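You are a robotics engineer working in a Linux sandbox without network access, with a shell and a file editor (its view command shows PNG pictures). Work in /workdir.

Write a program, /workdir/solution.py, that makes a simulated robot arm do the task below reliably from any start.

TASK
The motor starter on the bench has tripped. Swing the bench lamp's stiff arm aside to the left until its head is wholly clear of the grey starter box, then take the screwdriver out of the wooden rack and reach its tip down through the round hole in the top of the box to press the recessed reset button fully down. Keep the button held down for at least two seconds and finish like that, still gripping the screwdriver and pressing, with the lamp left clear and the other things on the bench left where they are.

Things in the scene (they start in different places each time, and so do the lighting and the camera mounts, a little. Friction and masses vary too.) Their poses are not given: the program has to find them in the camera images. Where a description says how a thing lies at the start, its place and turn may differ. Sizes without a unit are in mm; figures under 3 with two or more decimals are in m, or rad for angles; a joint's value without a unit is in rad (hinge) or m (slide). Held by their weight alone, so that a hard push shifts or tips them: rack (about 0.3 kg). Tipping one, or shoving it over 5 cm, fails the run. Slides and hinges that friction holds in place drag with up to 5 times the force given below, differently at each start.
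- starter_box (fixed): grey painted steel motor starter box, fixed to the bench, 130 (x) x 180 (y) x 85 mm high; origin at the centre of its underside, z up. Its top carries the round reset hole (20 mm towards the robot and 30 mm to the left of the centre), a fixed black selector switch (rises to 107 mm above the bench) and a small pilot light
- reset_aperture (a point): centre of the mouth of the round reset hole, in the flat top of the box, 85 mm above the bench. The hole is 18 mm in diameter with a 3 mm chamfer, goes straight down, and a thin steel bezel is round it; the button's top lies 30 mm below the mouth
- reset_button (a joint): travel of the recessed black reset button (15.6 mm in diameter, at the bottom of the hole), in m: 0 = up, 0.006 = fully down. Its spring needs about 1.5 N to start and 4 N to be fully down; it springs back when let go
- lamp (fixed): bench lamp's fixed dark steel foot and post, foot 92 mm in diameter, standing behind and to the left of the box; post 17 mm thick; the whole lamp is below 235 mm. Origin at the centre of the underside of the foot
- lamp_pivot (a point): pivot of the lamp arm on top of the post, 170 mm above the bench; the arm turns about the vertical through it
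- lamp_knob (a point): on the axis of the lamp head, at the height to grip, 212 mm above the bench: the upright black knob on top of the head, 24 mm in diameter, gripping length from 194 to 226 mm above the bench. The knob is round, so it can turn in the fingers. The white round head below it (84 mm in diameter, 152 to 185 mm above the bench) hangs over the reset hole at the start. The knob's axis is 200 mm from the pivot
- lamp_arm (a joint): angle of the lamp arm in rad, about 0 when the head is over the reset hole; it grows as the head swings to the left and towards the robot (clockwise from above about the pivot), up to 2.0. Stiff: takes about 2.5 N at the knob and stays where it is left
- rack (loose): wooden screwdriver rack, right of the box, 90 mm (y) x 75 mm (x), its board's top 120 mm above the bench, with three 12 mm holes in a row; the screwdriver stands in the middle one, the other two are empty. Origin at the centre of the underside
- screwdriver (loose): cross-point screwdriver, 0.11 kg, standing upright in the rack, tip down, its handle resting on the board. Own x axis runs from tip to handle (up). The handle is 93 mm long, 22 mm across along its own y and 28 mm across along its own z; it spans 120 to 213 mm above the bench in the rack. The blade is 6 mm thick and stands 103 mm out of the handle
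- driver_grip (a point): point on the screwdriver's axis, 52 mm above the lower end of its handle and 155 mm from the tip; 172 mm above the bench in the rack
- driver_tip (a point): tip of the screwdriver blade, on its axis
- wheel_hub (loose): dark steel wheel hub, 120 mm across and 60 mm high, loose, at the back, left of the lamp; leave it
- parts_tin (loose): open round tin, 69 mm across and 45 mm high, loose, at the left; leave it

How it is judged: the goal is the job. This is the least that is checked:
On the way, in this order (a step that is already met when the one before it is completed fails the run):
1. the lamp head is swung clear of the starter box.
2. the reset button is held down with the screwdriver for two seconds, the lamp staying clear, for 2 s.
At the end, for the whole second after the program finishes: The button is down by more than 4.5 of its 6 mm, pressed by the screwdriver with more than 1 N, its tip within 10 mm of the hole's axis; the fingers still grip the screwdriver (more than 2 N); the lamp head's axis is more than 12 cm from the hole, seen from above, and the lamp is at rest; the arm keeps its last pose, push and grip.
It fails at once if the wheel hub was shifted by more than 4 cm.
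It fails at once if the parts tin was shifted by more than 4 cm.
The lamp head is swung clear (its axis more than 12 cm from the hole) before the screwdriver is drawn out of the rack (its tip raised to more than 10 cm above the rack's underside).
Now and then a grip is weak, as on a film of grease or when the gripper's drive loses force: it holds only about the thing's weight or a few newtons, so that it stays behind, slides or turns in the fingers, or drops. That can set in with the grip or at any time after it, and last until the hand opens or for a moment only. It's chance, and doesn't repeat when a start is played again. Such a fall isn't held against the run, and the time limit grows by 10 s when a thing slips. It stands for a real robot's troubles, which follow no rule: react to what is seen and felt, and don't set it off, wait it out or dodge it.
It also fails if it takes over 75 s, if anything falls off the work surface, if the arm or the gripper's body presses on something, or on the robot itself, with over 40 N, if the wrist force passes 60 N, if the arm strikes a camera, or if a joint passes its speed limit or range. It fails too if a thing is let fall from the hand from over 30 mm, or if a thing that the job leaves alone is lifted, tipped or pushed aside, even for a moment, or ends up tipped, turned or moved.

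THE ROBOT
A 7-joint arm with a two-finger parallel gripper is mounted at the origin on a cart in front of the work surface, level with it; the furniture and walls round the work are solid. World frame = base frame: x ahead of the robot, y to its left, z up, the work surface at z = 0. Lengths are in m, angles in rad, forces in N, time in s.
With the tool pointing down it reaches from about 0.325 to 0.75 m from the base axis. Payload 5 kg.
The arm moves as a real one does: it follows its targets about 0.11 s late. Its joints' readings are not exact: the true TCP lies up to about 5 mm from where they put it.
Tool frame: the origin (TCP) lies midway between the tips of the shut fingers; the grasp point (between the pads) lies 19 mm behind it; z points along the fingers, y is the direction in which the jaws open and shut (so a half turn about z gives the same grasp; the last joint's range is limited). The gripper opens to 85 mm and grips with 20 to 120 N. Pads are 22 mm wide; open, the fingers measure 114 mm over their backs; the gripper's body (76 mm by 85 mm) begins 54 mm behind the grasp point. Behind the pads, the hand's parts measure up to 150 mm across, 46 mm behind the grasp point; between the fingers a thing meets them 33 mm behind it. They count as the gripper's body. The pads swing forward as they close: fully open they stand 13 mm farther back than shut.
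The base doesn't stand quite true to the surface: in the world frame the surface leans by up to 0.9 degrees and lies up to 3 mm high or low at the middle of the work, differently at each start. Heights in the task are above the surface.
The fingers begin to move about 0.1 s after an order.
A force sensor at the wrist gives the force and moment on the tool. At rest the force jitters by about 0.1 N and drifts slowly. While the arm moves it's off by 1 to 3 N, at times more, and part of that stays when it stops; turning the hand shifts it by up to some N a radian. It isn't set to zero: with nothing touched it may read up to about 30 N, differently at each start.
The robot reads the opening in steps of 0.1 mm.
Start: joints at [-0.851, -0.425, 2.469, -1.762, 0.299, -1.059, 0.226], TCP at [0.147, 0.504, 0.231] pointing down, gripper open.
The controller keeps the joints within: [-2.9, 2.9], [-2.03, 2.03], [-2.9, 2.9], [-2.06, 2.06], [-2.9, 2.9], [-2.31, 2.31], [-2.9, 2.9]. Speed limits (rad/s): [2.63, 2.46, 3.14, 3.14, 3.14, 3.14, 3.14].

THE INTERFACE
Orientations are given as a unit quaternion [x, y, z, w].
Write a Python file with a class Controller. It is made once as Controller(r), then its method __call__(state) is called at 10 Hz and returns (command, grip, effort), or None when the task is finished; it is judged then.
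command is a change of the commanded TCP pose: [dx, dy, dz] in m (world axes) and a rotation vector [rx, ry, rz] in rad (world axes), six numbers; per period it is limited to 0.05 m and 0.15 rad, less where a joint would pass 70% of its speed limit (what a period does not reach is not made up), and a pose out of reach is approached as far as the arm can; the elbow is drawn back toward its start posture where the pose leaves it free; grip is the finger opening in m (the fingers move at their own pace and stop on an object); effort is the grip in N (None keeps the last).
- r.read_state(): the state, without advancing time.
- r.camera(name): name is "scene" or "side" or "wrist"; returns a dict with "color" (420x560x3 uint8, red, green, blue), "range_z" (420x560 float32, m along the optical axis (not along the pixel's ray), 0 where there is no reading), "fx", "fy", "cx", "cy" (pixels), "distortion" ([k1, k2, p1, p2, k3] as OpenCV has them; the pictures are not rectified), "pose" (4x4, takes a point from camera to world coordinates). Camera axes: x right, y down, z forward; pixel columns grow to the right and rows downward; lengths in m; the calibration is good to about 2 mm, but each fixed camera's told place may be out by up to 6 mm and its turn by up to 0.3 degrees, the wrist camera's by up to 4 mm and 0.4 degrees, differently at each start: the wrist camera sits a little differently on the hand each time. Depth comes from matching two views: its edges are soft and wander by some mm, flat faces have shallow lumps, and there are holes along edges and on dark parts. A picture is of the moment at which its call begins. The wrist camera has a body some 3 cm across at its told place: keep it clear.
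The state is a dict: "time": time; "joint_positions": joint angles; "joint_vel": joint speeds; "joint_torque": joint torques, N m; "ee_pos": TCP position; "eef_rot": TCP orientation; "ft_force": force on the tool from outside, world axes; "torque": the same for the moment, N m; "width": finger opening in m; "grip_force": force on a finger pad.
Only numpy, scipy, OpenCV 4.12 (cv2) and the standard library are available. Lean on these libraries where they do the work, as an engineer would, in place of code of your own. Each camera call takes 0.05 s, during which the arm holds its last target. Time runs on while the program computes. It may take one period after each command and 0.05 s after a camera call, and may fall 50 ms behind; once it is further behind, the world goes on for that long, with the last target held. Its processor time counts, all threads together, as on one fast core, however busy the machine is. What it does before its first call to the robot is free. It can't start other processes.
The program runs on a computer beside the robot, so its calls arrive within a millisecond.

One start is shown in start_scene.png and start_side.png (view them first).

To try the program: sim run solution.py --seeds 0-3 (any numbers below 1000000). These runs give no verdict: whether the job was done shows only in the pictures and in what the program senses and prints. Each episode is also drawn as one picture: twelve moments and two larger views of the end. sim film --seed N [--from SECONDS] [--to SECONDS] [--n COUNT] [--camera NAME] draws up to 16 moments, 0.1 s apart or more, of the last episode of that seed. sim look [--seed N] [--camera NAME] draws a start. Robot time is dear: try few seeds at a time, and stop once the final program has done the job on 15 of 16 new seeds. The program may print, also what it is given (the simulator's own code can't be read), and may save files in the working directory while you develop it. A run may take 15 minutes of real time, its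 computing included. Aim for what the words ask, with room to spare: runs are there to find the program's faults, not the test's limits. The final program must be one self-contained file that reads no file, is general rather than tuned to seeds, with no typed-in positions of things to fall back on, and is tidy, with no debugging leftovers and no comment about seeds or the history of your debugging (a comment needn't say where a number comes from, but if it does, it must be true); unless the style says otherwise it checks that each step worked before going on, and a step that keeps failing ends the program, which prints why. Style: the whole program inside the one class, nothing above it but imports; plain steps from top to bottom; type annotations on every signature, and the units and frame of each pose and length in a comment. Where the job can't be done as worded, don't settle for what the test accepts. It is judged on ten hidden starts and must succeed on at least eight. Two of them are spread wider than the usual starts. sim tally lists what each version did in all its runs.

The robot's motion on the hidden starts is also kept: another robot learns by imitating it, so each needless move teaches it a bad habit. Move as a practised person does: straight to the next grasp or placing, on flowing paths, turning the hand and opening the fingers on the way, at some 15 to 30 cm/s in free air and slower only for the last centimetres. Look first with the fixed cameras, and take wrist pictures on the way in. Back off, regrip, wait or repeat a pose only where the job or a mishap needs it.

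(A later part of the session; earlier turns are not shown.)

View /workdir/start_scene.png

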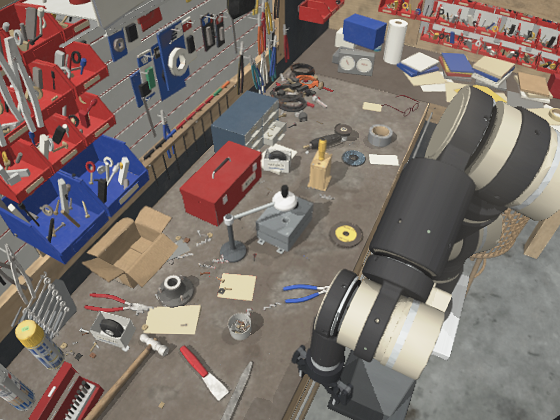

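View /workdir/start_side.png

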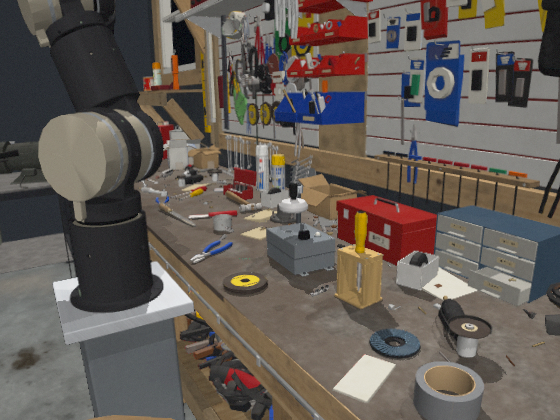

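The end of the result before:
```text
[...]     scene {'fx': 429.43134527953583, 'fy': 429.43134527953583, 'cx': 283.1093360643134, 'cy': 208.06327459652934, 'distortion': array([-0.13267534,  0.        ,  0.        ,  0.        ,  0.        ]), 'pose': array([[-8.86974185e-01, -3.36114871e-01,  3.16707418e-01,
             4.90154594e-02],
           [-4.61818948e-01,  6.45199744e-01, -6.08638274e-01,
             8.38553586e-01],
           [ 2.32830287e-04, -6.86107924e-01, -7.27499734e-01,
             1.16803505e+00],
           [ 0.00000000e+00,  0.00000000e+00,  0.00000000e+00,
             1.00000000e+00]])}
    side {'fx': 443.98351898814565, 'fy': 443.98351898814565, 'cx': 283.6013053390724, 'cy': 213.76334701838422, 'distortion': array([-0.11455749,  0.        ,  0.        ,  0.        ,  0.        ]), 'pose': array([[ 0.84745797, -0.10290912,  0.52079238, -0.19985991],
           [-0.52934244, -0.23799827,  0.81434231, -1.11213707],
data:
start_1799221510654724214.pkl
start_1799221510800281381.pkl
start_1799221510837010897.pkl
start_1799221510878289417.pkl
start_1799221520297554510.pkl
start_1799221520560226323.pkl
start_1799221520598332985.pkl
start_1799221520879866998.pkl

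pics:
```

```bash
cd /workdir; cat > util.py <<'E'
import numpy as np, cv2, pickle, glob
def cloud(c):
    K=np.array([[c['fx'],0,c['cx']],[0,c['fy'],c['cy']],[0,0,1]])
    h,w=c['range_z'].shape
    u,v=np.meshgrid(np.arange(w),np.arange(h))
    n=cv2.undistortPoints(np.stack([u,v],-1).reshape(-1,1,2).astype(np.float32),K,c['distortion']).reshape(h,w,2)
    z=c['range_z']
    p=np.dstack([n*z[...,None],z])
    return p@c['pose'][:3,:3].T+c['pose'][:3,3], z>0
def proj(c,P):
    K=np.array([[c['fx'],0,c['cx']],[0,c['fy'],c['cy']],[0,0,1]])
    T=np.linalg.inv(c['pose']); P=np.atleast_2d(P)@T[:3,:3].T+T[:3,3]
    return cv2.projectPoints(P.astype(float),np.zeros(3),np.zeros(3),K,c['distortion'])[0].reshape(-1,2)
def top(cs,x0=.25,x1=.95,y0=-.5,y1=.5,res=.002,zmax=.3):
    H=int((x1-x0)/res);W=int((y1-y0)/res)
    im=np.zeros((H,W,3),np.uint8); hz=np.zeros((H,W))
    Ps=[];Cs=[]
    for c in cs:
        P,m=cloud(c); m&=P[...,2]<zmax; Ps.append(P[m]);Cs.append(c['color'][m])
    P=np.concatenate(Ps);C=np.concatenate(Cs);o=np.argsort(P[:,2]);P=P[o];C=C[o]
    i=((x1-P[:,0])/res).astype(int);j=((y1-P[:,1])/res).astype(int);m=(i>=0)&(i<H)&(j>=0)&(j<W)
    im[i[m],j[m]]=C[m][:,::-1];hz[i[m],j[m]]=P[m,2]
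    return im,cv2.applyColorMap(np.clip(hz/.25*255,0,255).astype(np.uint8),cv2.COLORMAP_TURBO)
E
cat > v1.py <<'E'
from util import *
fs=sorted(glob.glob('data/start*'))
rows=[];r2=[]
for f in fs:
    d=pickle.load(open(f,'rb'))
    t=[]
    for n in('scene','side'):
        c=d[n];u,v=proj(c,[.55,-.03,.1])[0].astype(int)
        t.append(cv2.resize(c['color'][v-75:v+75,u-100:u+100,::-1],None,fx=2.4,fy=2.4,interpolation=cv2.INTER_CUBIC))
    rows.append(np.hstack(t))
    r2.append(top([d['scene'],d['side']],res=.0025)[1])
cv2.imwrite('pics/a.png',np.vstack([np.hstack(rows[i:i+2]) for i in range(0,8,2)]))
cv2.imwrite('pics/b.png',np.vstack([np.hstack(r2[i:i+4]) for i in range(0,8,4)]))
cv2.imwrite('pics/c.png',np.hstack([d['wrist']['color'][...,::-1]]+[cv2.applyColorMap((d[n]['range_z']*110).clip(0,255).astype(np.uint8),cv2.COLORMAP_TURBO) for n in ('scene','side')]))
E
python3 v1.py
```

View /workdir/pics/a.png

View /workdir/pics/b.png

View /workdir/pics/c.png

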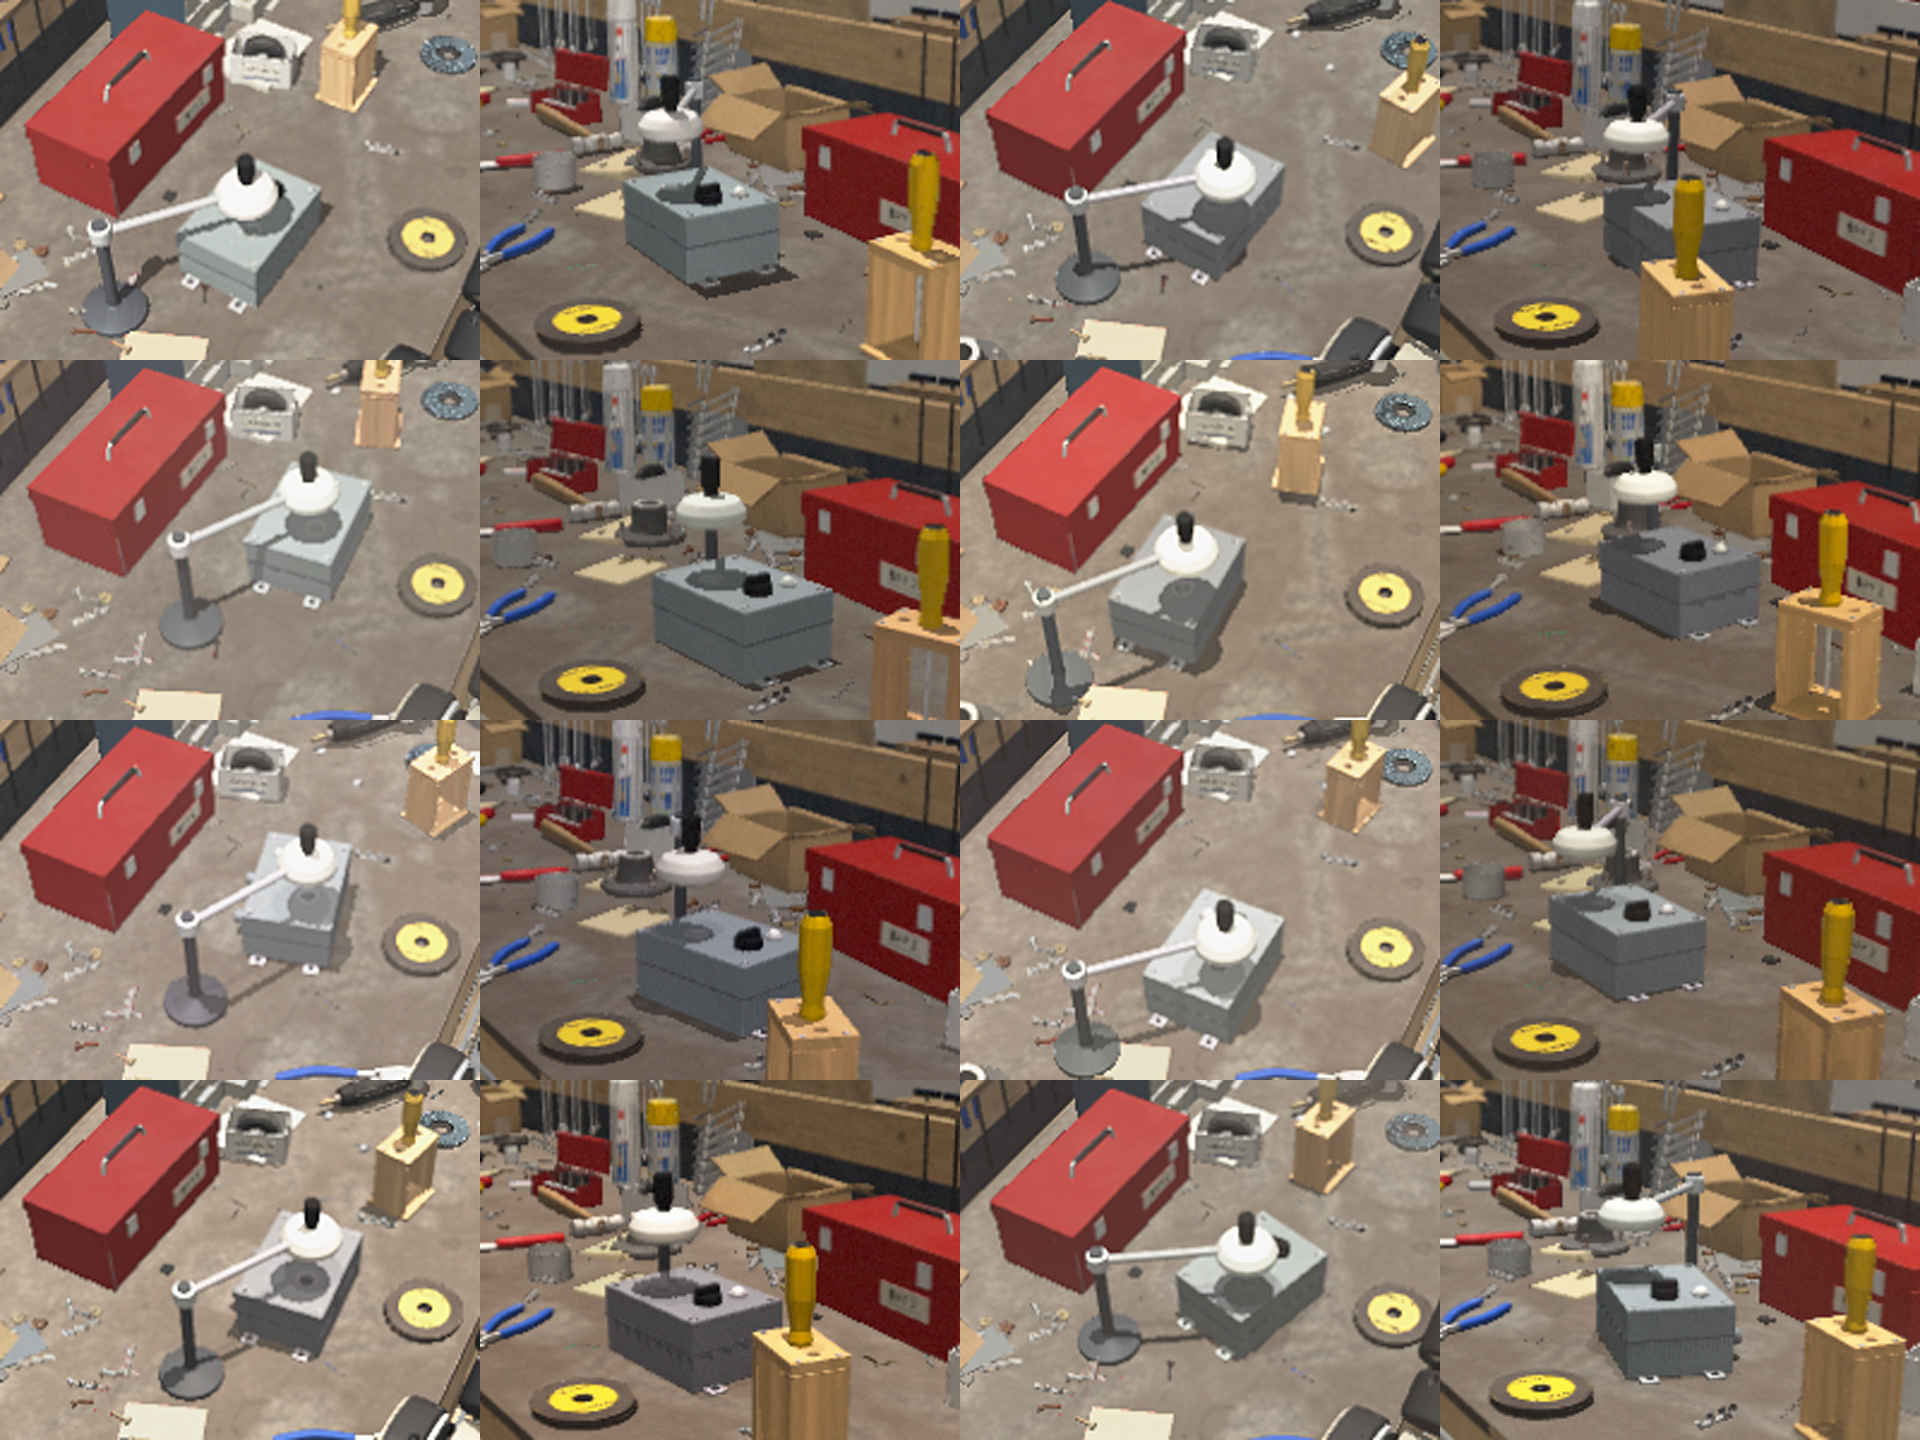

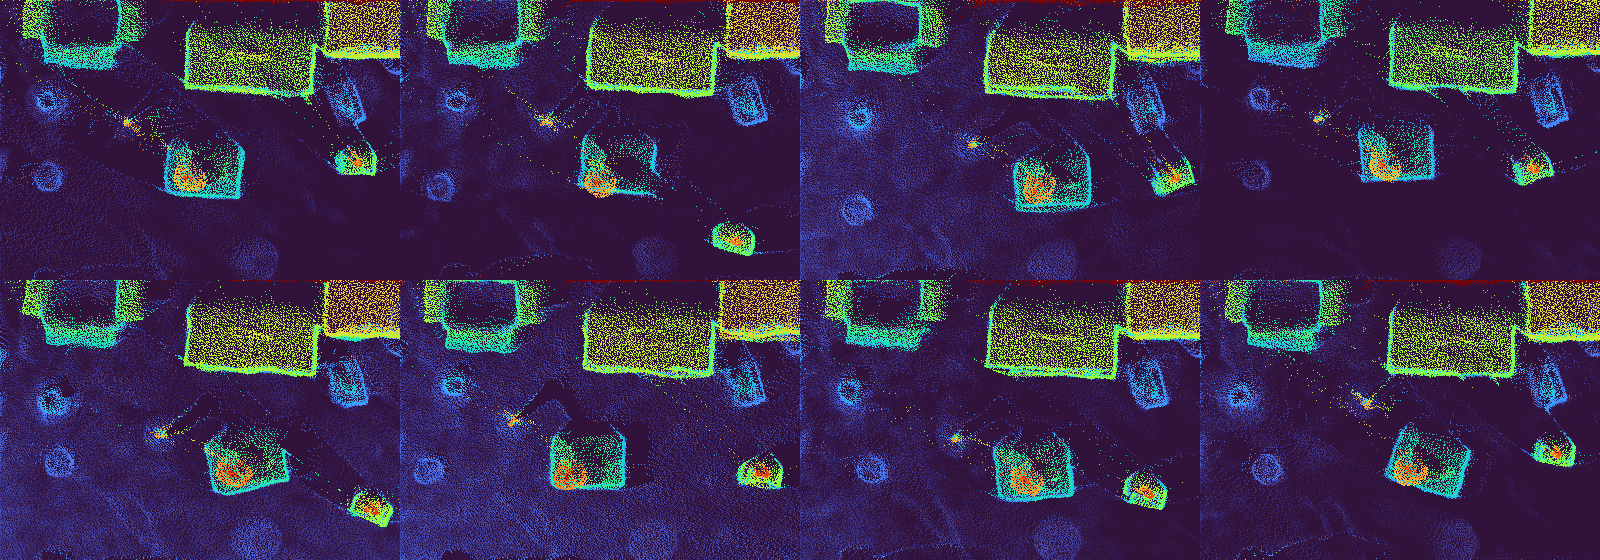

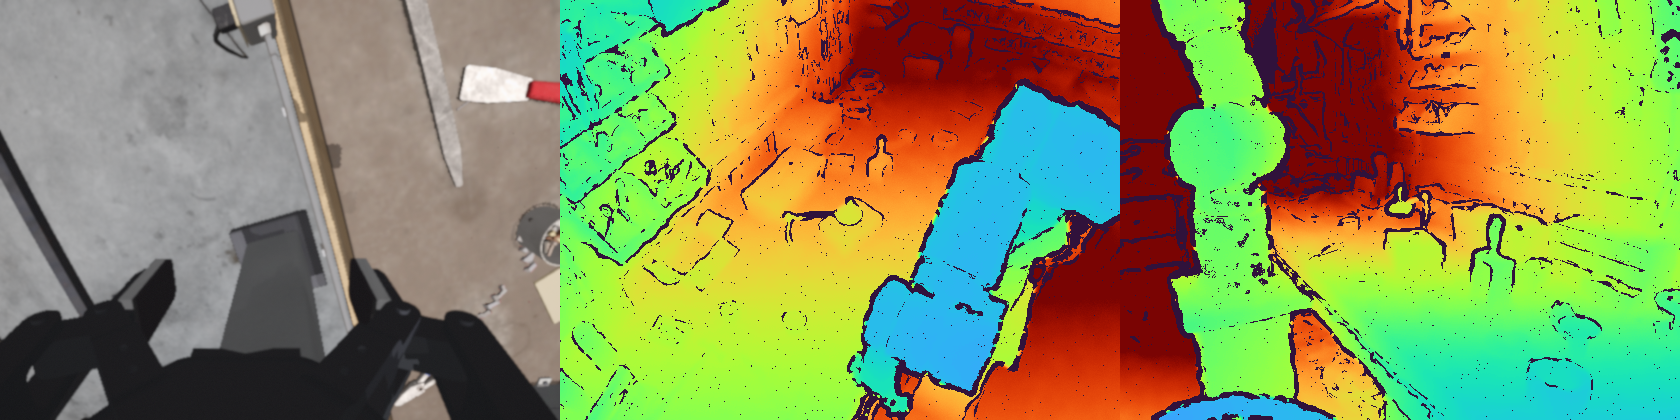

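```bash
cd /workdir; cat > v2.py <<'E'
from util import *
from scipy.spatial import cKDTree
np.set_printoptions(precision=4,suppress=True,linewidth=150)
fs=sorted(glob.glob('data/start*'))
def dens(p,r):
    t=cKDTree(p[:,:2]);n=t.query_ball_point(p[:,:2],r,return_length=True);c=p[n.argmax(),:2]
    for _ in range(4):
        q=p[np.linalg.norm(p[:,:2]-c,axis=1)<r];c=q[:,:2].mean(0)
    return q
tiles=[]
for f in fs:
    d=pickle.load(open(f,'rb'));print(f)
    for n in('scene','side'):
        c=d[n];P,m=cloud(c);hsv=cv2.cvtColor(c['color'],cv2.COLOR_RGB2HSV)
        r=np.hypot(P[...,0],P[...,1]);m&=(r<.8)&(P[...,0]>.25)
        z=P[...,2]
        b=P[m&(abs(z)<.02)&(P[...,0]>.3)]
        for _ in range(4):
            A=np.c_[b[:,:2]-[.5,0],np.ones(len(b))];co=np.linalg.lstsq(A,b[:,2])[0];e=b[:,2]-A@co;b=b[abs(e)<2*e.std()]
        w=m&(z>.14)&(z<.2)&(hsv[...,1]<50)&(hsv[...,2]>150)
        q=dens(P[w],.045);h=q.mean(0)
        y=m&(z>.13)&(z<.23)&(hsv[...,0]>18)&(hsv[...,0]<32)&(hsv[...,1]>130)
        qy=dens(P[y],.025)
        dd=np.linalg.norm(P[...,:2]-h[:2],axis=-1)
        pp=m&(abs(dd-.2)<.035)&(z>.15)&(z<.2)
        qp=dens(P[pp],.02) if pp.sum() else np.zeros((1,3))
        print(' ',n,co,'head',len(q),h,np.median(hsv[w],0),'drv',len(qy),qy.mean(0),np.median(hsv[y],0),'post',len(qp),qp.mean(0),np.linalg.norm(qp.mean(0)[:2]-h[:2]).round(4))
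        if n=='scene':
            u,v=proj(c,(h+qp.mean(0))/2)[0].astype(int)
            s=np.s_[v-30:v+60,u-50:u+55]
            a=c['color'][s][...,::-1];zz=cv2.applyColorMap(np.clip(z[s]/.25*255,0,255).astype(np.uint8),cv2.COLORMAP_TURBO);zz[~m[s]]=0
            tiles.append(cv2.resize(np.hstack([a,zz]),None,fx=4,fy=4,interpolation=0))
cv2.imwrite('pics/a.png',np.vstack([np.hstack(tiles[i:i+2]) for i in range(0,8,2)]))
print((d['wrist']['range_z'][d['wrist']['range_z']>0]).min())
E
python3 v2.py
```

View /workdir/pics/a.png

```text
data/start_1799221510654724214.pkl
  scene [ 0.0049  0.0137 -0.0094] head 293 [0.5024 0.0417 0.1646] [ 20.   2. 247.] drv 44 [ 0.5427 -0.3967  0.159 ] [ 21. 150. 223.] post 37 [0.6414 0.1817 0.1655] 0.1973
  side [0.0059 0.0145 0.0054] head 166 [0.4943 0.0026 0.1735] [ 15.  17. 186.] drv 241 [ 0.542  -0.3951  0.174 ] [ 23. 245. 170.] post 36 [0.6268 0.1617 0.1661] 0.207
data/start_1799221510800281381.pkl
  scene [ 0.0187  0.0021 -0.0004] head 300 [0.4865 0.0133 0.1732] [ 26.   5. 244.] drv 65 [ 0.3493 -0.3366  0.1681] [ 21. 149. 143.] post 45 [0.6443 0.1366 0.1713] 0.2003
  side [ 0.0111  0.0008 -0.0059] head 147 [ 0.4851 -0.0196  0.1649] [ 22.  22. 224.] drv 244 [ 0.3444 -0.3422  0.1682] [ 23. 241. 128.] post 25 [0.6389 0.1237 0.1625] 0.2102
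data/start_1799221510837010897.pkl
  scene [-0.0009  0.0113  0.007 ] head 298 [ 0.4713 -0.08    0.1764] [ 30.   4. 244.] drv 61 [ 0.5    -0.4348  0.1637] [ 21. 143. 190.] post 56 [0.5887 0.0691 0.1737] 0.1898
  side [ 0.0018  0.0108 -0.0016] head 180 [ 0.4756 -0.1207  0.1722] [ 28.  17. 197.] drv 243 [ 0.5052 -0.4395  0.1705] [ 23. 232. 134.] post 1 [0.5605 0.0246 0.1742] 0.1684
data/start_1799221510878289417.pkl
  scene [-0.0071  0.0041 -0.0127] head 321 [0.5333 0.0525 0.164 ] [ 25.    8.5 247. ] drv 45 [ 0.533  -0.3291  0.1688] [ 20. 154. 179.] post 41 [0.6524 0.2049 0.1624] 0.1934
  side [-0.0164 -0.0008 -0.0032] head 176 [0.521  0.0188 0.1669] [ 23.   22.  241.5] drv 209 [ 0.526  -0.3378  0.1757] [ 22. 252. 162.] post 4 [0.6418 0.1783 0.1672] 0.2001
data/start_1799221520297554510.pkl
  scene [-0.0077  0.0053  0.0075] head 286 [ 0.4666 -0.0641  0.1803] [ 16.   5. 244.] drv 89 [ 0.3803 -0.4239  0.172 ] [ 20. 140. 180.] post 56 [0.564  0.0998 0.1717] 0.1906
  side [-0.0105  0.003   0.0082] head 189 [ 0.4554 -0.1087  0.1818] [  9.  17. 216.] drv 371 [ 0.3723 -0.4355  0.1771] [ 23. 255. 150.] post 9 [0.5472 0.0753 0.1742] 0.2056
data/start_1799221520560226323.pkl
  scene [-0.0097 -0.0015  0.0138] head 329 [0.4557 0.0915 0.1882] [ 25.   4. 245.] drv 86 [ 0.4622 -0.3941  0.1813] [ 20. 141. 161.] post 54 [0.5938 0.2191 0.1773] 0.188
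  side [-0.0131 -0.0011 -0.0019] head 136 [0.4569 0.0484 0.1739] [ 23.  28. 220.] drv 292 [ 0.4639 -0.4144  0.1798] [ 22. 232. 143.] post 25 [0.5996 0.2108 0.1667] 0.2162
data/start_1799221520598332985.pkl
  scene [-0.002   0.0111  0.0008] head 290 [ 0.4474 -0.0493  0.1776] [ 21.   3. 247.] drv 56 [ 0.4274 -0.3603  0.1668] [ 20. 153. 134.] post 52 [0.5515 0.1124 0.1715] 0.1923
  side [0.0038 0.0153 0.007 ] head 215 [ 0.4343 -0.0888  0.1768] [ 20.  19. 249.] drv 291 [ 0.4127 -0.3749  0.1739] [ 22. 255. 153.] post 5 [ 0.4491 -0.305   0.1827] 0.2167
data/start_1799221520879866998.pkl
  scene [ 0.0073  0.0137 -0.0029] head 313 [ 0.4665 -0.0108  0.1734] [ 28.   7. 243.] drv 4 [ 0.5204 -0.3918  0.1938] [ 19.  133.  204.5] post 48 [0.6354 0.0788 0.1688] 0.1911
  side [0.0075 0.0143 0.0038] head 181 [ 0.4658 -0.0471  0.1758] [ 30.  11. 235.] drv 264 [ 0.515  -0.394   0.1743] [ 22. 211. 138.] post 25 [0.641  0.0862 0.171 ] 0.2201
0.052005433
```

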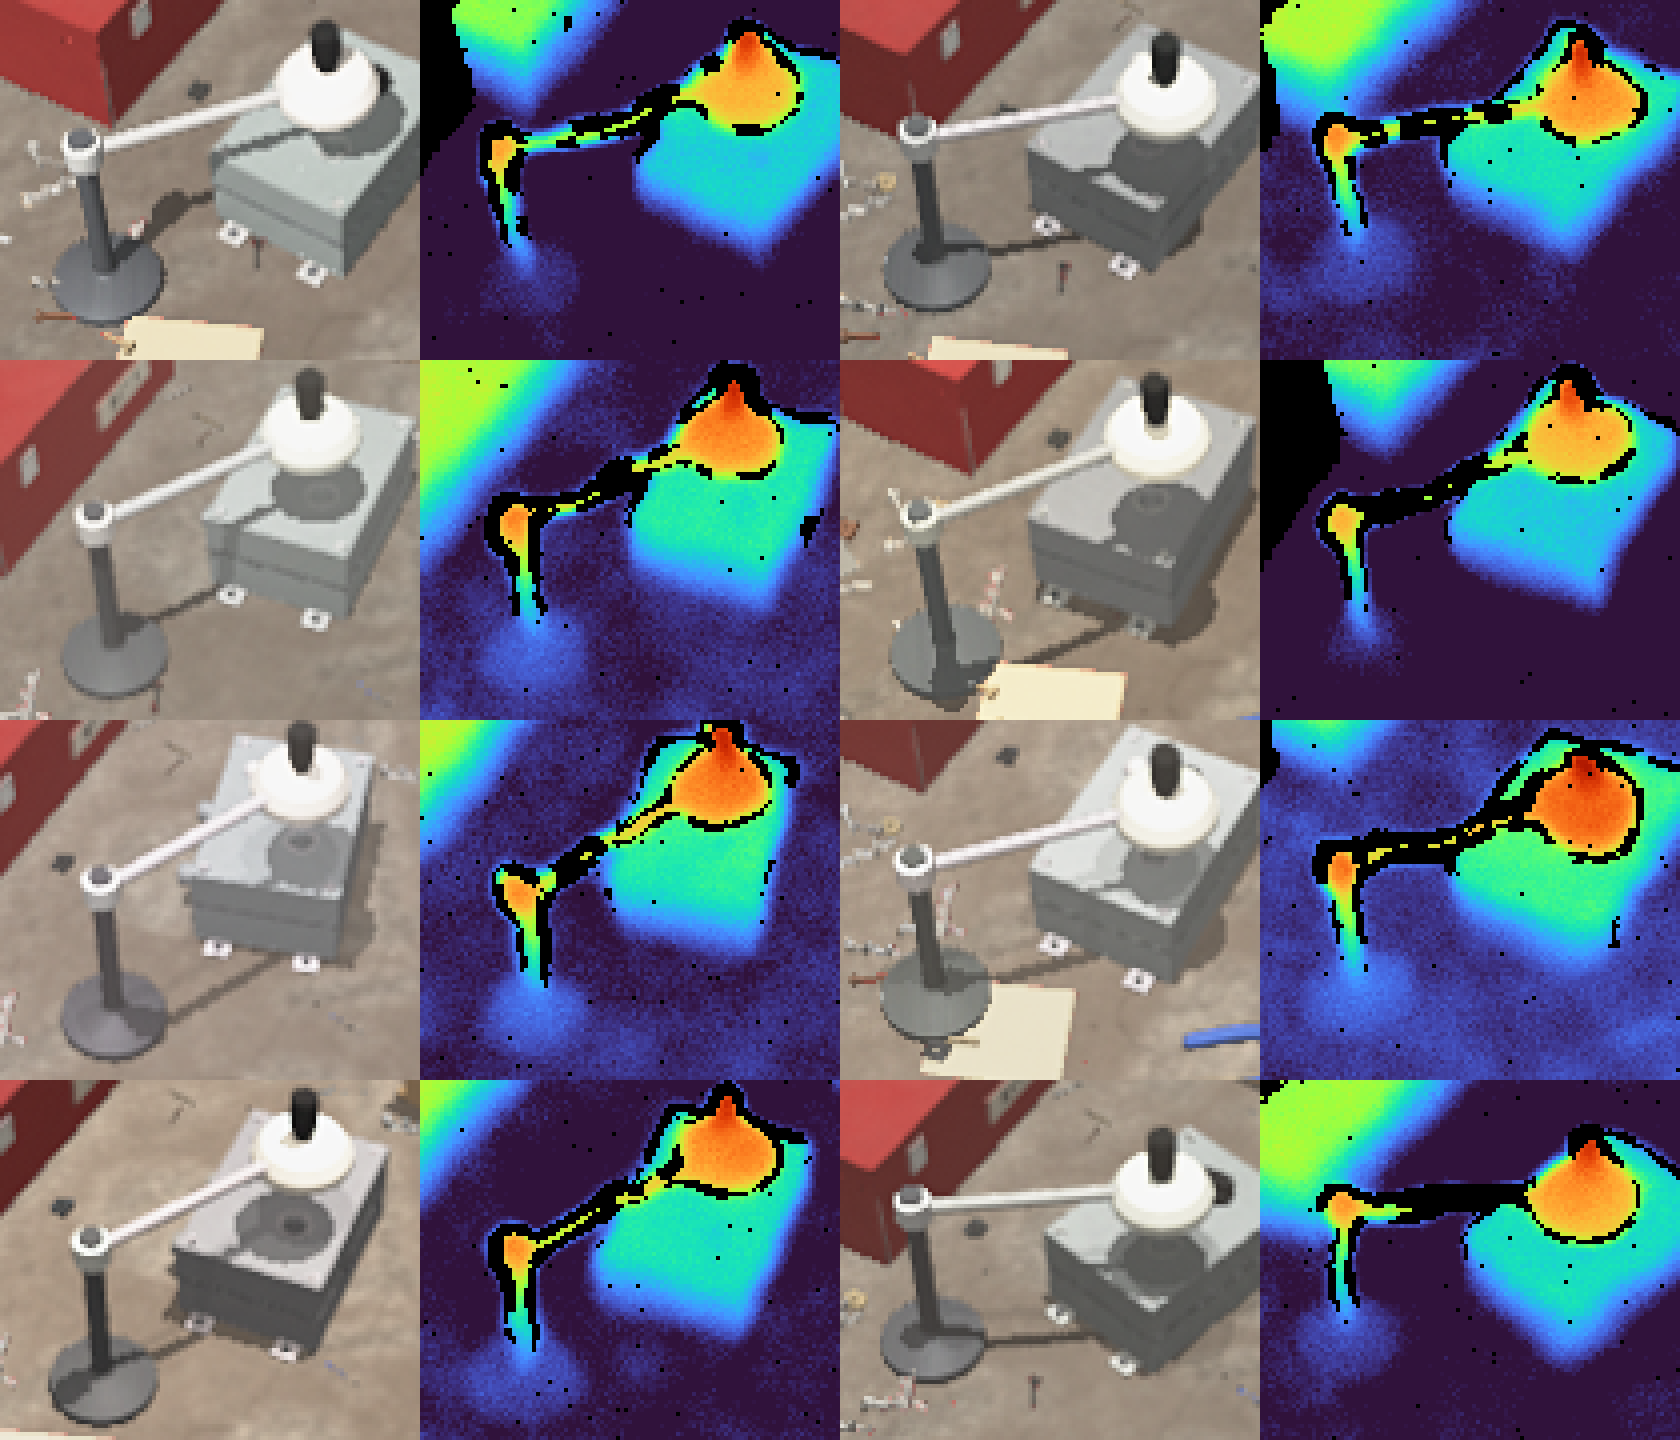

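```bash
cd /workdir; cat > fly.py <<'E'
import numpy as np, pickle, time, cv2
from scipy.spatial import cKDTree
from scipy.spatial.transform import Rotation as R
def cloud(c):
    K=np.array([[c['fx'],0,c['cx']],[0,c['fy'],c['cy']],[0,0,1]])
    h,w=c['range_z'].shape
    u,v=np.meshgrid(np.arange(w),np.arange(h))
    n=cv2.undistortPoints(np.stack([u,v],-1).reshape(-1,1,2).astype(np.float32),K,c['distortion']).reshape(h,w,2)
    z=c['range_z']
    p=np.dstack([n*z[...,None],z])
    return p@c['pose'][:3,:3].T+c['pose'][:3,3], z>0
def dens(p,r):
    t=cKDTree(p[:,:2]);n=t.query_ball_point(p[:,:2],r,return_length=True);c=p[n.argmax(),:2]
    for _ in range(4):
        q=p[np.linalg.norm(p[:,:2]-c,axis=1)<r];c=q[:,:2].mean(0)
    return q
def down(y): return R.from_euler('z',y)*R.from_euler('x',np.pi)
class Controller:
    def __init__(s,r):
        s.r=r;s.g=s.run();s.log=[];s.im=[]
    def __call__(s,st):
        s.st=st
        o=next(s.g,None)
        s.log.append((st,s.p.copy(),s.R.as_quat()))
        if o is None:
            fn=f'data/fly_{time.time_ns()}.pkl';pickle.dump((s.log,s.im),open(fn,'wb'));print(fn)
        return o
    def go(s,p,rot,T,pic=3):
        p0,r0=s.p.copy(),s.R;n=int(T*10)
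        for i in range(1,n+5):
            u=min(i/n,1);u=u*u*(3-2*u)
            q=p0+(p-p0)*u;r=R.from_rotvec((rot*r0.inv()).as_rotvec()*u)*r0
            c=np.r_[q-s.p,(r*s.R.inv()).as_rotvec()];s.p=q;s.R=r
            if i%pic==0 or i==n+4: s.im.append((s.r.read_state(),s.r.camera('wrist')))
            yield c,.085,40
    def run(s):
        s.p=s.st['ee_pos'].copy();s.R=R.from_quat(s.st['eef_rot'])
        c=s.r.camera('scene');P,m=cloud(c);hsv=cv2.cvtColor(c['color'],cv2.COLOR_RGB2HSV);z=P[...,2]
        m&=(np.hypot(P[...,0],P[...,1])<.8)&(P[...,0]>.25)
        h=dens(P[m&(z>.14)&(z<.2)&(hsv[...,1]<50)&(hsv[...,2]>150)],.045).mean(0)
        c=s.r.camera('side');P,m=cloud(c);hsv=cv2.cvtColor(c['color'],cv2.COLOR_RGB2HSV);z=P[...,2]
        m&=(np.hypot(P[...,0],P[...,1])<.8)&(P[...,0]>.25)
        d=dens(P[m&(z>.13)&(z<.23)&(hsv[...,0]>18)&(hsv[...,0]<32)&(hsv[...,1]>130)],.025).mean(0)
        print(h,d)
        yield from s.go(np.r_[h[:2],.27],down(.8),2.8,4)
        yield from s.go(np.r_[d[:2],.27],down(-.6),2.4,4)
        yield from s.go(np.r_[d[:2],.23],down(-.6),.6,9)
E
sim run fly.py --seeds 0-1
cat > v3.py <<'E'
from util import *
import sys
from scipy.spatial.transform import Rotation as R
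np.set_printoptions(precision=4,suppress=True,linewidth=170)
fs=sorted(glob.glob('data/fly*'))
log,im=pickle.load(open(fs[0],'rb'))
for st,p,q in log: print(round(st['time'],2),p,(st['ee_pos']-p)*1000,np.degrees((R.from_quat(q)*R.from_quat(st['eef_rot']).inv()).magnitude()).round(2),st['ft_force'].round(1),st['joint_positions'].round(2))
t=[c['color'][...,::-1] for s,c in im[4:16]]
cv2.imwrite('pics/a.png',np.vstack([np.hstack(t[i:i+3]) for i in range(0,12,3)]))
print(len(im))
E
python3 v3.py
```

View /workdir/pics/a.png

```text
seed 0: ran (9.25 s)
  peaks (forces smoothed over 0.04 s; joint_speed as a share of its limit): {'wrist_N': 5.59, 'joint_speed': 0.8}
  printed:
    [ 0.47126708 -0.07998605  0.17644893] [ 0.50518343 -0.43950356  0.17047864]
    data/fly_1799221717597954008.pkl
seed 1: ran (9.25 s)
  peaks (forces smoothed over 0.04 s; joint_speed as a share of its limit): {'wrist_N': 2.17, 'joint_speed': 0.59}
  printed:
    [0.5333207  0.05248795 0.1640408 ] [ 0.52597209 -0.33782505  0.17567051]
    data/fly_1799221703262559844.pkl
seed 0 drawn, picture: /workdir/pics/film_10_0.png
seed 1 drawn, picture: /workdir/pics/film_10_1.png
2 run
0.0 [0.1484 0.5023 0.2314] [-1.4433  1.6864 -0.1447] 0.1 [ 0.8 -5.3 -2.4] [-0.85 -0.42  2.47 -1.76  0.3  -1.06  0.23]
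0.2 [0.1526 0.4974 0.2318] [-5.6518  6.6042 -0.4969] 0.41 [ 0.7 -5.1 -2.3] [-0.85 -0.42  2.47 -1.76  0.3  -1.06  0.23]
0.3 [0.1593 0.4895 0.2325] [-10.7745  12.5982  -1.2963] 0.79 [ 0.4 -4.6 -2.2] [-0.85 -0.42  2.47 -1.77  0.3  -1.06  0.23]
0.4 [0.1683 0.4789 0.2334] [-14.8958  17.6278  -2.316 ] 1.09 [ 0.7 -5.2 -1.6] [-0.85 -0.41  2.46 -1.78  0.29 -1.05  0.23]
0.55 [0.1795 0.4659 0.2345] [-18.4203  21.9416  -1.2176] 1.28 [ 0.6 -3.7 -1.5] [-0.85 -0.39  2.45 -1.81  0.28 -1.05  0.23]
0.65 [0.1926 0.4506 0.2358] [-23.6136  27.9109  -2.267 ] 1.74 [ 0.4 -4.6 -3.7] [-0.84 -0.37  2.44 -1.83  0.27 -1.04  0.23]
0.75 [0.2073 0.4334 0.2373] [-26.7793  31.364   -3.1943] 2.0 [ 1.  -4.5 -4.6] [-0.84 -0.34  2.42 -1.86  0.26 -1.04  0.23]
0.85 [0.2235 0.4144 0.2389] [-29.868   35.1757  -3.2398] 2.22 [-0.2 -5.6 -3.1] [-0.83 -0.3   2.39 -1.9   0.24 -1.03  0.23]
1.0 [0.241  0.394  0.2407] [-31.1642  36.723   -1.8183] 2.2 [ 0.  -4.8 -1. ] [-0.83 -0.25  2.36 -1.94  0.21 -1.03  0.23]
1.1 [0.2596 0.3723 0.2426] [-35.2163  41.9694  -3.3758] 2.66 [-1.4 -4.7 -2.8] [-0.82 -0.22  2.33 -1.98  0.18 -1.02  0.24]
1.2 [0.279  0.3497 0.2445] [-35.8641  43.5972  -4.1269] 2.7 [ 0.6 -5.  -3.3] [-0.8  -0.16  2.29 -2.01  0.14 -1.03  0.25]
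1.3 [0.299  0.3263 0.2465] [-39.4706  46.9807  -4.4122] 2.7 [ 1.4 -6.5 -0.6] [-0.8  -0.1   2.26 -2.05  0.08 -1.04  0.28]
1.45 [0.3195 0.3024 0.2486] [-48.1229  56.7705  -1.2554] 4.38 [ 0.8 -2.7 -2.7] [-0.97 -0.02  2.46 -2.06  0.03 -1.05  0.33]
1.55 [0.3401 0.2782 0.2506] [-47.6231  57.9539  -1.6897] 4.09 [-0.1 -3.7 -2. ] [-1.12 -0.01  2.58 -2.06  0.02 -1.06  0.34]
1.65 [0.3608 0.2541 0.2527] [-43.5137  52.4127  -3.7962] 3.34 [-0.6 -2.9 -3.2] [-1.25 -0.01  2.65 -2.06  0.01 -1.07  0.31]
1.75 [0.3812 0.2302 0.2548] [-40.8892  48.1451  -5.0264] 2.77 [ 0.2 -5.  -3.4] [-1.34 -0.01  2.66 -2.06  0.01 -1.08  0.28]
1.9 [0.4013 0.2068 0.2568] [-37.4734  44.0542  -4.3285] 2.41 [ 0.4 -4.7 -1.4] [-1.39 -0.    2.62 -2.05  0.01 -1.08  0.22]
2.0 [0.4207 0.1841 0.2587] [-42.4702  51.8562  -3.7817] 3.52 [-0.2 -4.1 -3.2] [-1.42 -0.01  2.59 -2.04  0.01 -1.09  0.16]
2.1 [0.4392 0.1624 0.2606] [-41.4415  51.3826  -3.2036] 3.46 [ 0.4 -4.9 -2.8] [-1.46 -0.03  2.54 -2.02  0.02 -1.09  0.09]
2.2 [0.4567 0.142  0.2623] [-38.9819  48.2079  -2.8528] 3.14 [ 1.9 -4.1 -4.2] [-1.52 -0.06  2.5  -1.99  0.05 -1.1   0.01]
2.35 [0.4729 0.123  0.2639] [-32.489   37.6462  -3.8289] 2.21 [ 0.4 -5.5 -2.3] [-1.59 -0.12  2.45 -1.95  0.08 -1.1  -0.09]
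2.45 [0.4877 0.1058 0.2654] [-34.5345  43.184   -3.0675] 2.92 [-0.2 -5.8 -1.9] [-1.65 -0.16  2.44 -1.92  0.12 -1.1  -0.17]
2.55 [0.5008 0.0905 0.2667] [-30.6298  39.4522  -2.1427] 2.56 [ 0.4 -4.7 -3.3] [-1.72 -0.21  2.43 -1.87  0.16 -1.11 -0.24]
2.65 [0.5119 0.0775 0.2679] [-26.4147  32.0477  -2.6688] 1.95 [ 1.2 -5.3 -1.3] [-1.8  -0.26  2.43 -1.83  0.19 -1.12 -0.3 ]
2.8 [0.521  0.0669 0.2688] [-20.061   19.7501  -4.1029] 1.18 [-0.1 -6.4 -2. ] [-1.89 -0.32  2.43 -1.78  0.22 -1.14 -0.36]
2.9 [0.5277 0.0591 0.2694] [-18.3236  21.5855  -2.2417] 1.35 [-0.4 -4.5 -2.2] [-1.93 -0.34  2.44 -1.75  0.23 -1.15 -0.39]
3.0 [0.5319 0.0542 0.2699] [-13.0544  16.6624  -0.7772] 1.02 [-0.4 -5.9 -2.4] [-1.97 -0.36  2.44 -1.72  0.25 -1.16 -0.42]
3.1 [0.5333 0.0525 0.27  ] [-7.8115  8.3153 -0.9732] 0.44 [ 0.5 -6.2 -2.7] [-2.01 -0.38  2.45 -1.69  0.26 -1.16 -0.44]
3.25 [0.5333 0.0525 0.27  ] [-3.5007  2.3244 -1.5554] 0.28 [ 0.7 -5.6 -2.9] [-2.03 -0.4   2.45 -1.67  0.27 -1.17 -0.45]
3.35 [0.5333 0.0525 0.27  ] [-2.7492  3.866  -0.7299] 0.27 [-0.3 -5.6 -2.6] [-2.03 -0.4   2.45 -1.67  0.27 -1.17 -0.45]
3.45 [0.5333 0.0525 0.27  ] [-2.4044  4.6122 -0.0484] 0.31 [ 0.2 -5.2 -2.1] [-2.03 -0.4   2.45 -1.67  0.27 -1.17 -0.45]
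3.55 [0.5333 0.0525 0.27  ] [-2.4548  4.7557  0.0915] 0.33 [ 0.3 -5.2 -2.5] [-2.03 -0.4   2.45 -1.67  0.27 -1.17 -0.45]
3.7 [0.5333 0.0505 0.27  ] [-2.3731  6.7629 -0.027 ] 0.73 [ 0.3 -5.4 -2.6] [-2.03 -0.4   2.45 -1.67  0.27 -1.17 -0.45]
3.8 [0.5332 0.0448 0.27  ] [-2.2878 12.0286 -0.3569] 1.85 [ 0.6 -5.1 -2.5] [-2.04 -0.4   2.45 -1.67  0.27 -1.17 -0.45]
3.9 [0.533  0.0357 0.27  ] [-1.9462 19.3228 -0.4537] 3.27 [-0.3 -4.7 -2.6] [-2.04 -0.4   2.45 -1.67  0.27 -1.17 -0.45]
4.0 [0.5328 0.0236 0.27  ] [-1.8762 25.4245 -0.4246] 4.55 [-0.1 -4.7 -3.1] [-2.04 -0.4   2.45 -1.67  0.27 -1.17 -0.44]
4.15 [0.5325 0.0087 0.27  ] [-1.8881 27.7849 -0.4412] 5.26 [ 0.7 -5.5 -1.9] [-2.06 -0.4   2.43 -1.67  0.28 -1.17 -0.43]
4.25 [ 0.5322 -0.0085  0.27  ] [-1.791  35.6967 -0.476 ] 6.68 [ 0.3 -5.9 -3. ] [-2.07 -0.4   2.42 -1.68  0.28 -1.17 -0.42]
4.35 [ 0.5318 -0.0278  0.27  ] [-1.6223 39.9827 -0.3044] 7.58 [ 1.2 -5.7 -1.4] [-2.09 -0.4   2.41 -1.68  0.29 -1.17 -0.4 ]
4.45 [ 0.5314 -0.0487  0.27  ] [-1.3951 42.9605 -0.2106] 8.26 [-0.3 -5.2 -1.4] [-2.11 -0.41  2.39 -1.68  0.3  -1.17 -0.38]
4.6 [ 0.531 -0.071  0.27 ] [-1.7543 40.5259 -0.9603] 8.1 [ 1.  -6.  -1.4] [-2.15 -0.42  2.37 -1.68  0.31 -1.17 -0.35]
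4.7 [ 0.5306 -0.0943  0.27  ] [-1.4731 49.728  -0.9849] 9.5 [ 1.3 -6.1 -3.7] [-2.18 -0.42  2.36 -1.68  0.32 -1.17 -0.33]
4.8 [ 0.5301 -0.1183  0.27  ] [-1.108  52.1361 -0.6155] 9.95 [-0.4 -5.5 -1.5] [-2.22 -0.44  2.35 -1.67  0.33 -1.18 -0.31]
4.9 [ 0.5296 -0.1427  0.27  ] [-1.1968 52.1522 -0.5792] 10.06 [-0.5 -5.1 -2.6] [-2.27 -0.45  2.34 -1.65  0.35 -1.18 -0.29]
5.05 [ 0.5292 -0.167   0.27  ] [-2.4023 45.0871 -1.536 ] 9.09 [-2.1 -5.8 -2.9] [-2.33 -0.48  2.33 -1.63  0.37 -1.19 -0.26]
5.15 [ 0.5287 -0.191   0.27  ] [-1.1578 52.8429 -0.8673] 10.09 [-0.1 -5.2 -1.9] [-2.37 -0.5   2.33 -1.61  0.38 -1.2  -0.23]
5.25 [ 0.5283 -0.2143  0.27  ] [-0.6399 52.4093 -0.2868] 9.99 [-0.5 -3.9 -4.8] [-2.43 -0.52  2.32 -1.59  0.4  -1.21 -0.2 ]
5.35 [ 0.5279 -0.2366  0.27  ] [-1.3493 48.9501 -0.6158] 9.48 [-1.2 -7.1 -2.1] [-2.49 -0.55  2.32 -1.56  0.42 -1.22 -0.17]
5.5 [ 0.5275 -0.2576  0.27  ] [-3.8259 38.3475 -2.1465] 7.88 [-1.5 -6.3 -2.7] [-2.57 -0.58  2.32 -1.52  0.43 -1.24 -0.13]
5.6 [ 0.5271 -0.2768  0.27  ] [-1.762  43.3274 -0.8715] 8.29 [-0.4 -3.1 -3.1] [-2.61 -0.6   2.33 -1.49  0.45 -1.25 -0.1 ]
5.7 [ 0.5268 -0.2941  0.27  ] [-1.0615 40.3394 -0.071 ] 7.69 [-1.5 -5.3 -3.5] [-2.67 -0.62  2.33 -1.45  0.46 -1.27 -0.07]
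5.8 [ 0.5265 -0.3089  0.27  ] [-2.3463 34.1117 -0.5906] 6.61 [-0.5 -5.  -2.9] [-2.72 -0.65  2.33 -1.41  0.47 -1.28 -0.04]
5.95 [ 0.5263 -0.3211  0.27  ] [-4.819  23.7391 -2.7061] 4.84 [-2.5 -5.2 -3.5] [-2.78 -0.68  2.33 -1.37  0.49 -1.3  -0.01]
6.05 [ 0.5261 -0.3301  0.27  ] [-2.1798 25.3935 -1.3789] 4.57 [-0.1 -5.3 -1.3] [-2.8  -0.7   2.33 -1.34  0.5  -1.31  0.02]
6.15 [ 0.526  -0.3358  0.27  ] [-1.3875 19.6816 -0.396 ] 3.41 [-0.3 -4.3 -2.5] [-2.83 -0.72  2.33 -1.31  0.52 -1.33  0.03]
6.25 [ 0.526  -0.3378  0.27  ] [-2.8986 10.6739 -0.9368] 1.77 [-1.  -4.2 -1.5] [-2.85 -0.74  2.32 -1.29  0.53 -1.34  0.05]
6.4 [ 0.526  -0.3378  0.27  ] [-4.0272  3.0626 -2.5623] 0.51 [-1.3 -4.8 -2.4] [-2.87 -0.76  2.31 -1.27  0.55 -1.35  0.05]
6.5 [ 0.526  -0.3378  0.27  ] [-2.6985  3.9044 -1.8919] 0.35 [-0.6 -4.9 -2.7] [-2.87 -0.76  2.3  -1.27  0.55 -1.35  0.05]
6.6 [ 0.526  -0.3378  0.27  ] [-2.0965  3.9092 -0.6168] 0.26 [-0.8 -4.6 -2.6] [-2.87 -0.76  2.3  -1.27  0.55 -1.35  0.05]
6.7 [ 0.526  -0.3378  0.27  ] [-1.9158  4.0991  0.1695] 0.28 [-1.2 -5.  -2.1] [-2.87 -0.76  2.3  -1.27  0.55 -1.35  0.05]
6.85 [ 0.526  -0.3378  0.267 ] [-1.7945  4.1179  3.2571] 0.29 [-0.9 -4.5 -2.4] [-2.87 -0.76  2.3  -1.27  0.55 -1.35  0.05]
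6.95 [ 0.526  -0.3378  0.2596] [-1.8066  4.176  10.2669] 0.28 [-1.3 -4.3 -2.1] [-2.87 -0.76  2.3  -1.27  0.55 -1.35  0.05]
7.05 [ 0.526  -0.3378  0.25  ] [-1.4863  3.4685 17.1106] 0.24 [-0.3 -4.7 -2.2] [-2.87 -0.76  2.3  -1.27  0.56 -1.34  0.05]
7.15 [ 0.526  -0.3378  0.2404] [-1.8469  3.3675 19.2128] 0.21 [-1.4 -3.2 -1.8] [-2.87 -0.77  2.31 -1.29  0.56 -1.32  0.04]
7.25 [ 0.526  -0.3378  0.233 ] [-2.1005  3.7818 16.3873] 0.23 [-1.  -5.  -2.7] [-2.87 -0.77  2.31 -1.3   0.57 -1.3   0.04]
7.35 [ 0.526  -0.3378  0.23  ] [-2.3237  4.0424  9.1917] 0.3 [-2.1 -5.1 -2.1] [-2.87 -0.78  2.32 -1.32  0.57 -1.28  0.03]
7.45 [ 0.526  -0.3378  0.23  ] [-2.6581  3.9617  1.6088] 0.35 [-0.8 -4.5 -2. ] [-2.87 -0.79  2.32 -1.33  0.58 -1.27  0.03]
7.55 [ 0.526  -0.3378  0.23  ] [-2.7999  3.6745 -1.5032] 0.35 [-1.3 -4.9 -2.7] [-2.87 -0.8   2.32 -1.33  0.58 -1.26  0.03]
7.65 [ 0.526  -0.3378  0.23  ] [-2.5179  3.4571 -1.2457] 0.27 [-1.1 -5.  -2.3] [-2.87 -0.8   2.32 -1.33  0.58 -1.26  0.03]
7.8 [ 0.526  -0.3378  0.23  ] [-2.069   3.4952 -0.1009] 0.22 [-1.1 -4.7 -1.7] [-2.87 -0.79  2.32 -1.33  0.58 -1.26  0.03]
7.95 [ 0.526  -0.3378  0.23  ] [-2.0306  3.5091  0.0606] 0.23 [-0.8 -4.7 -2.2] [-2.87 -0.79  2.32 -1.33  0.58 -1.26  0.03]
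17
```

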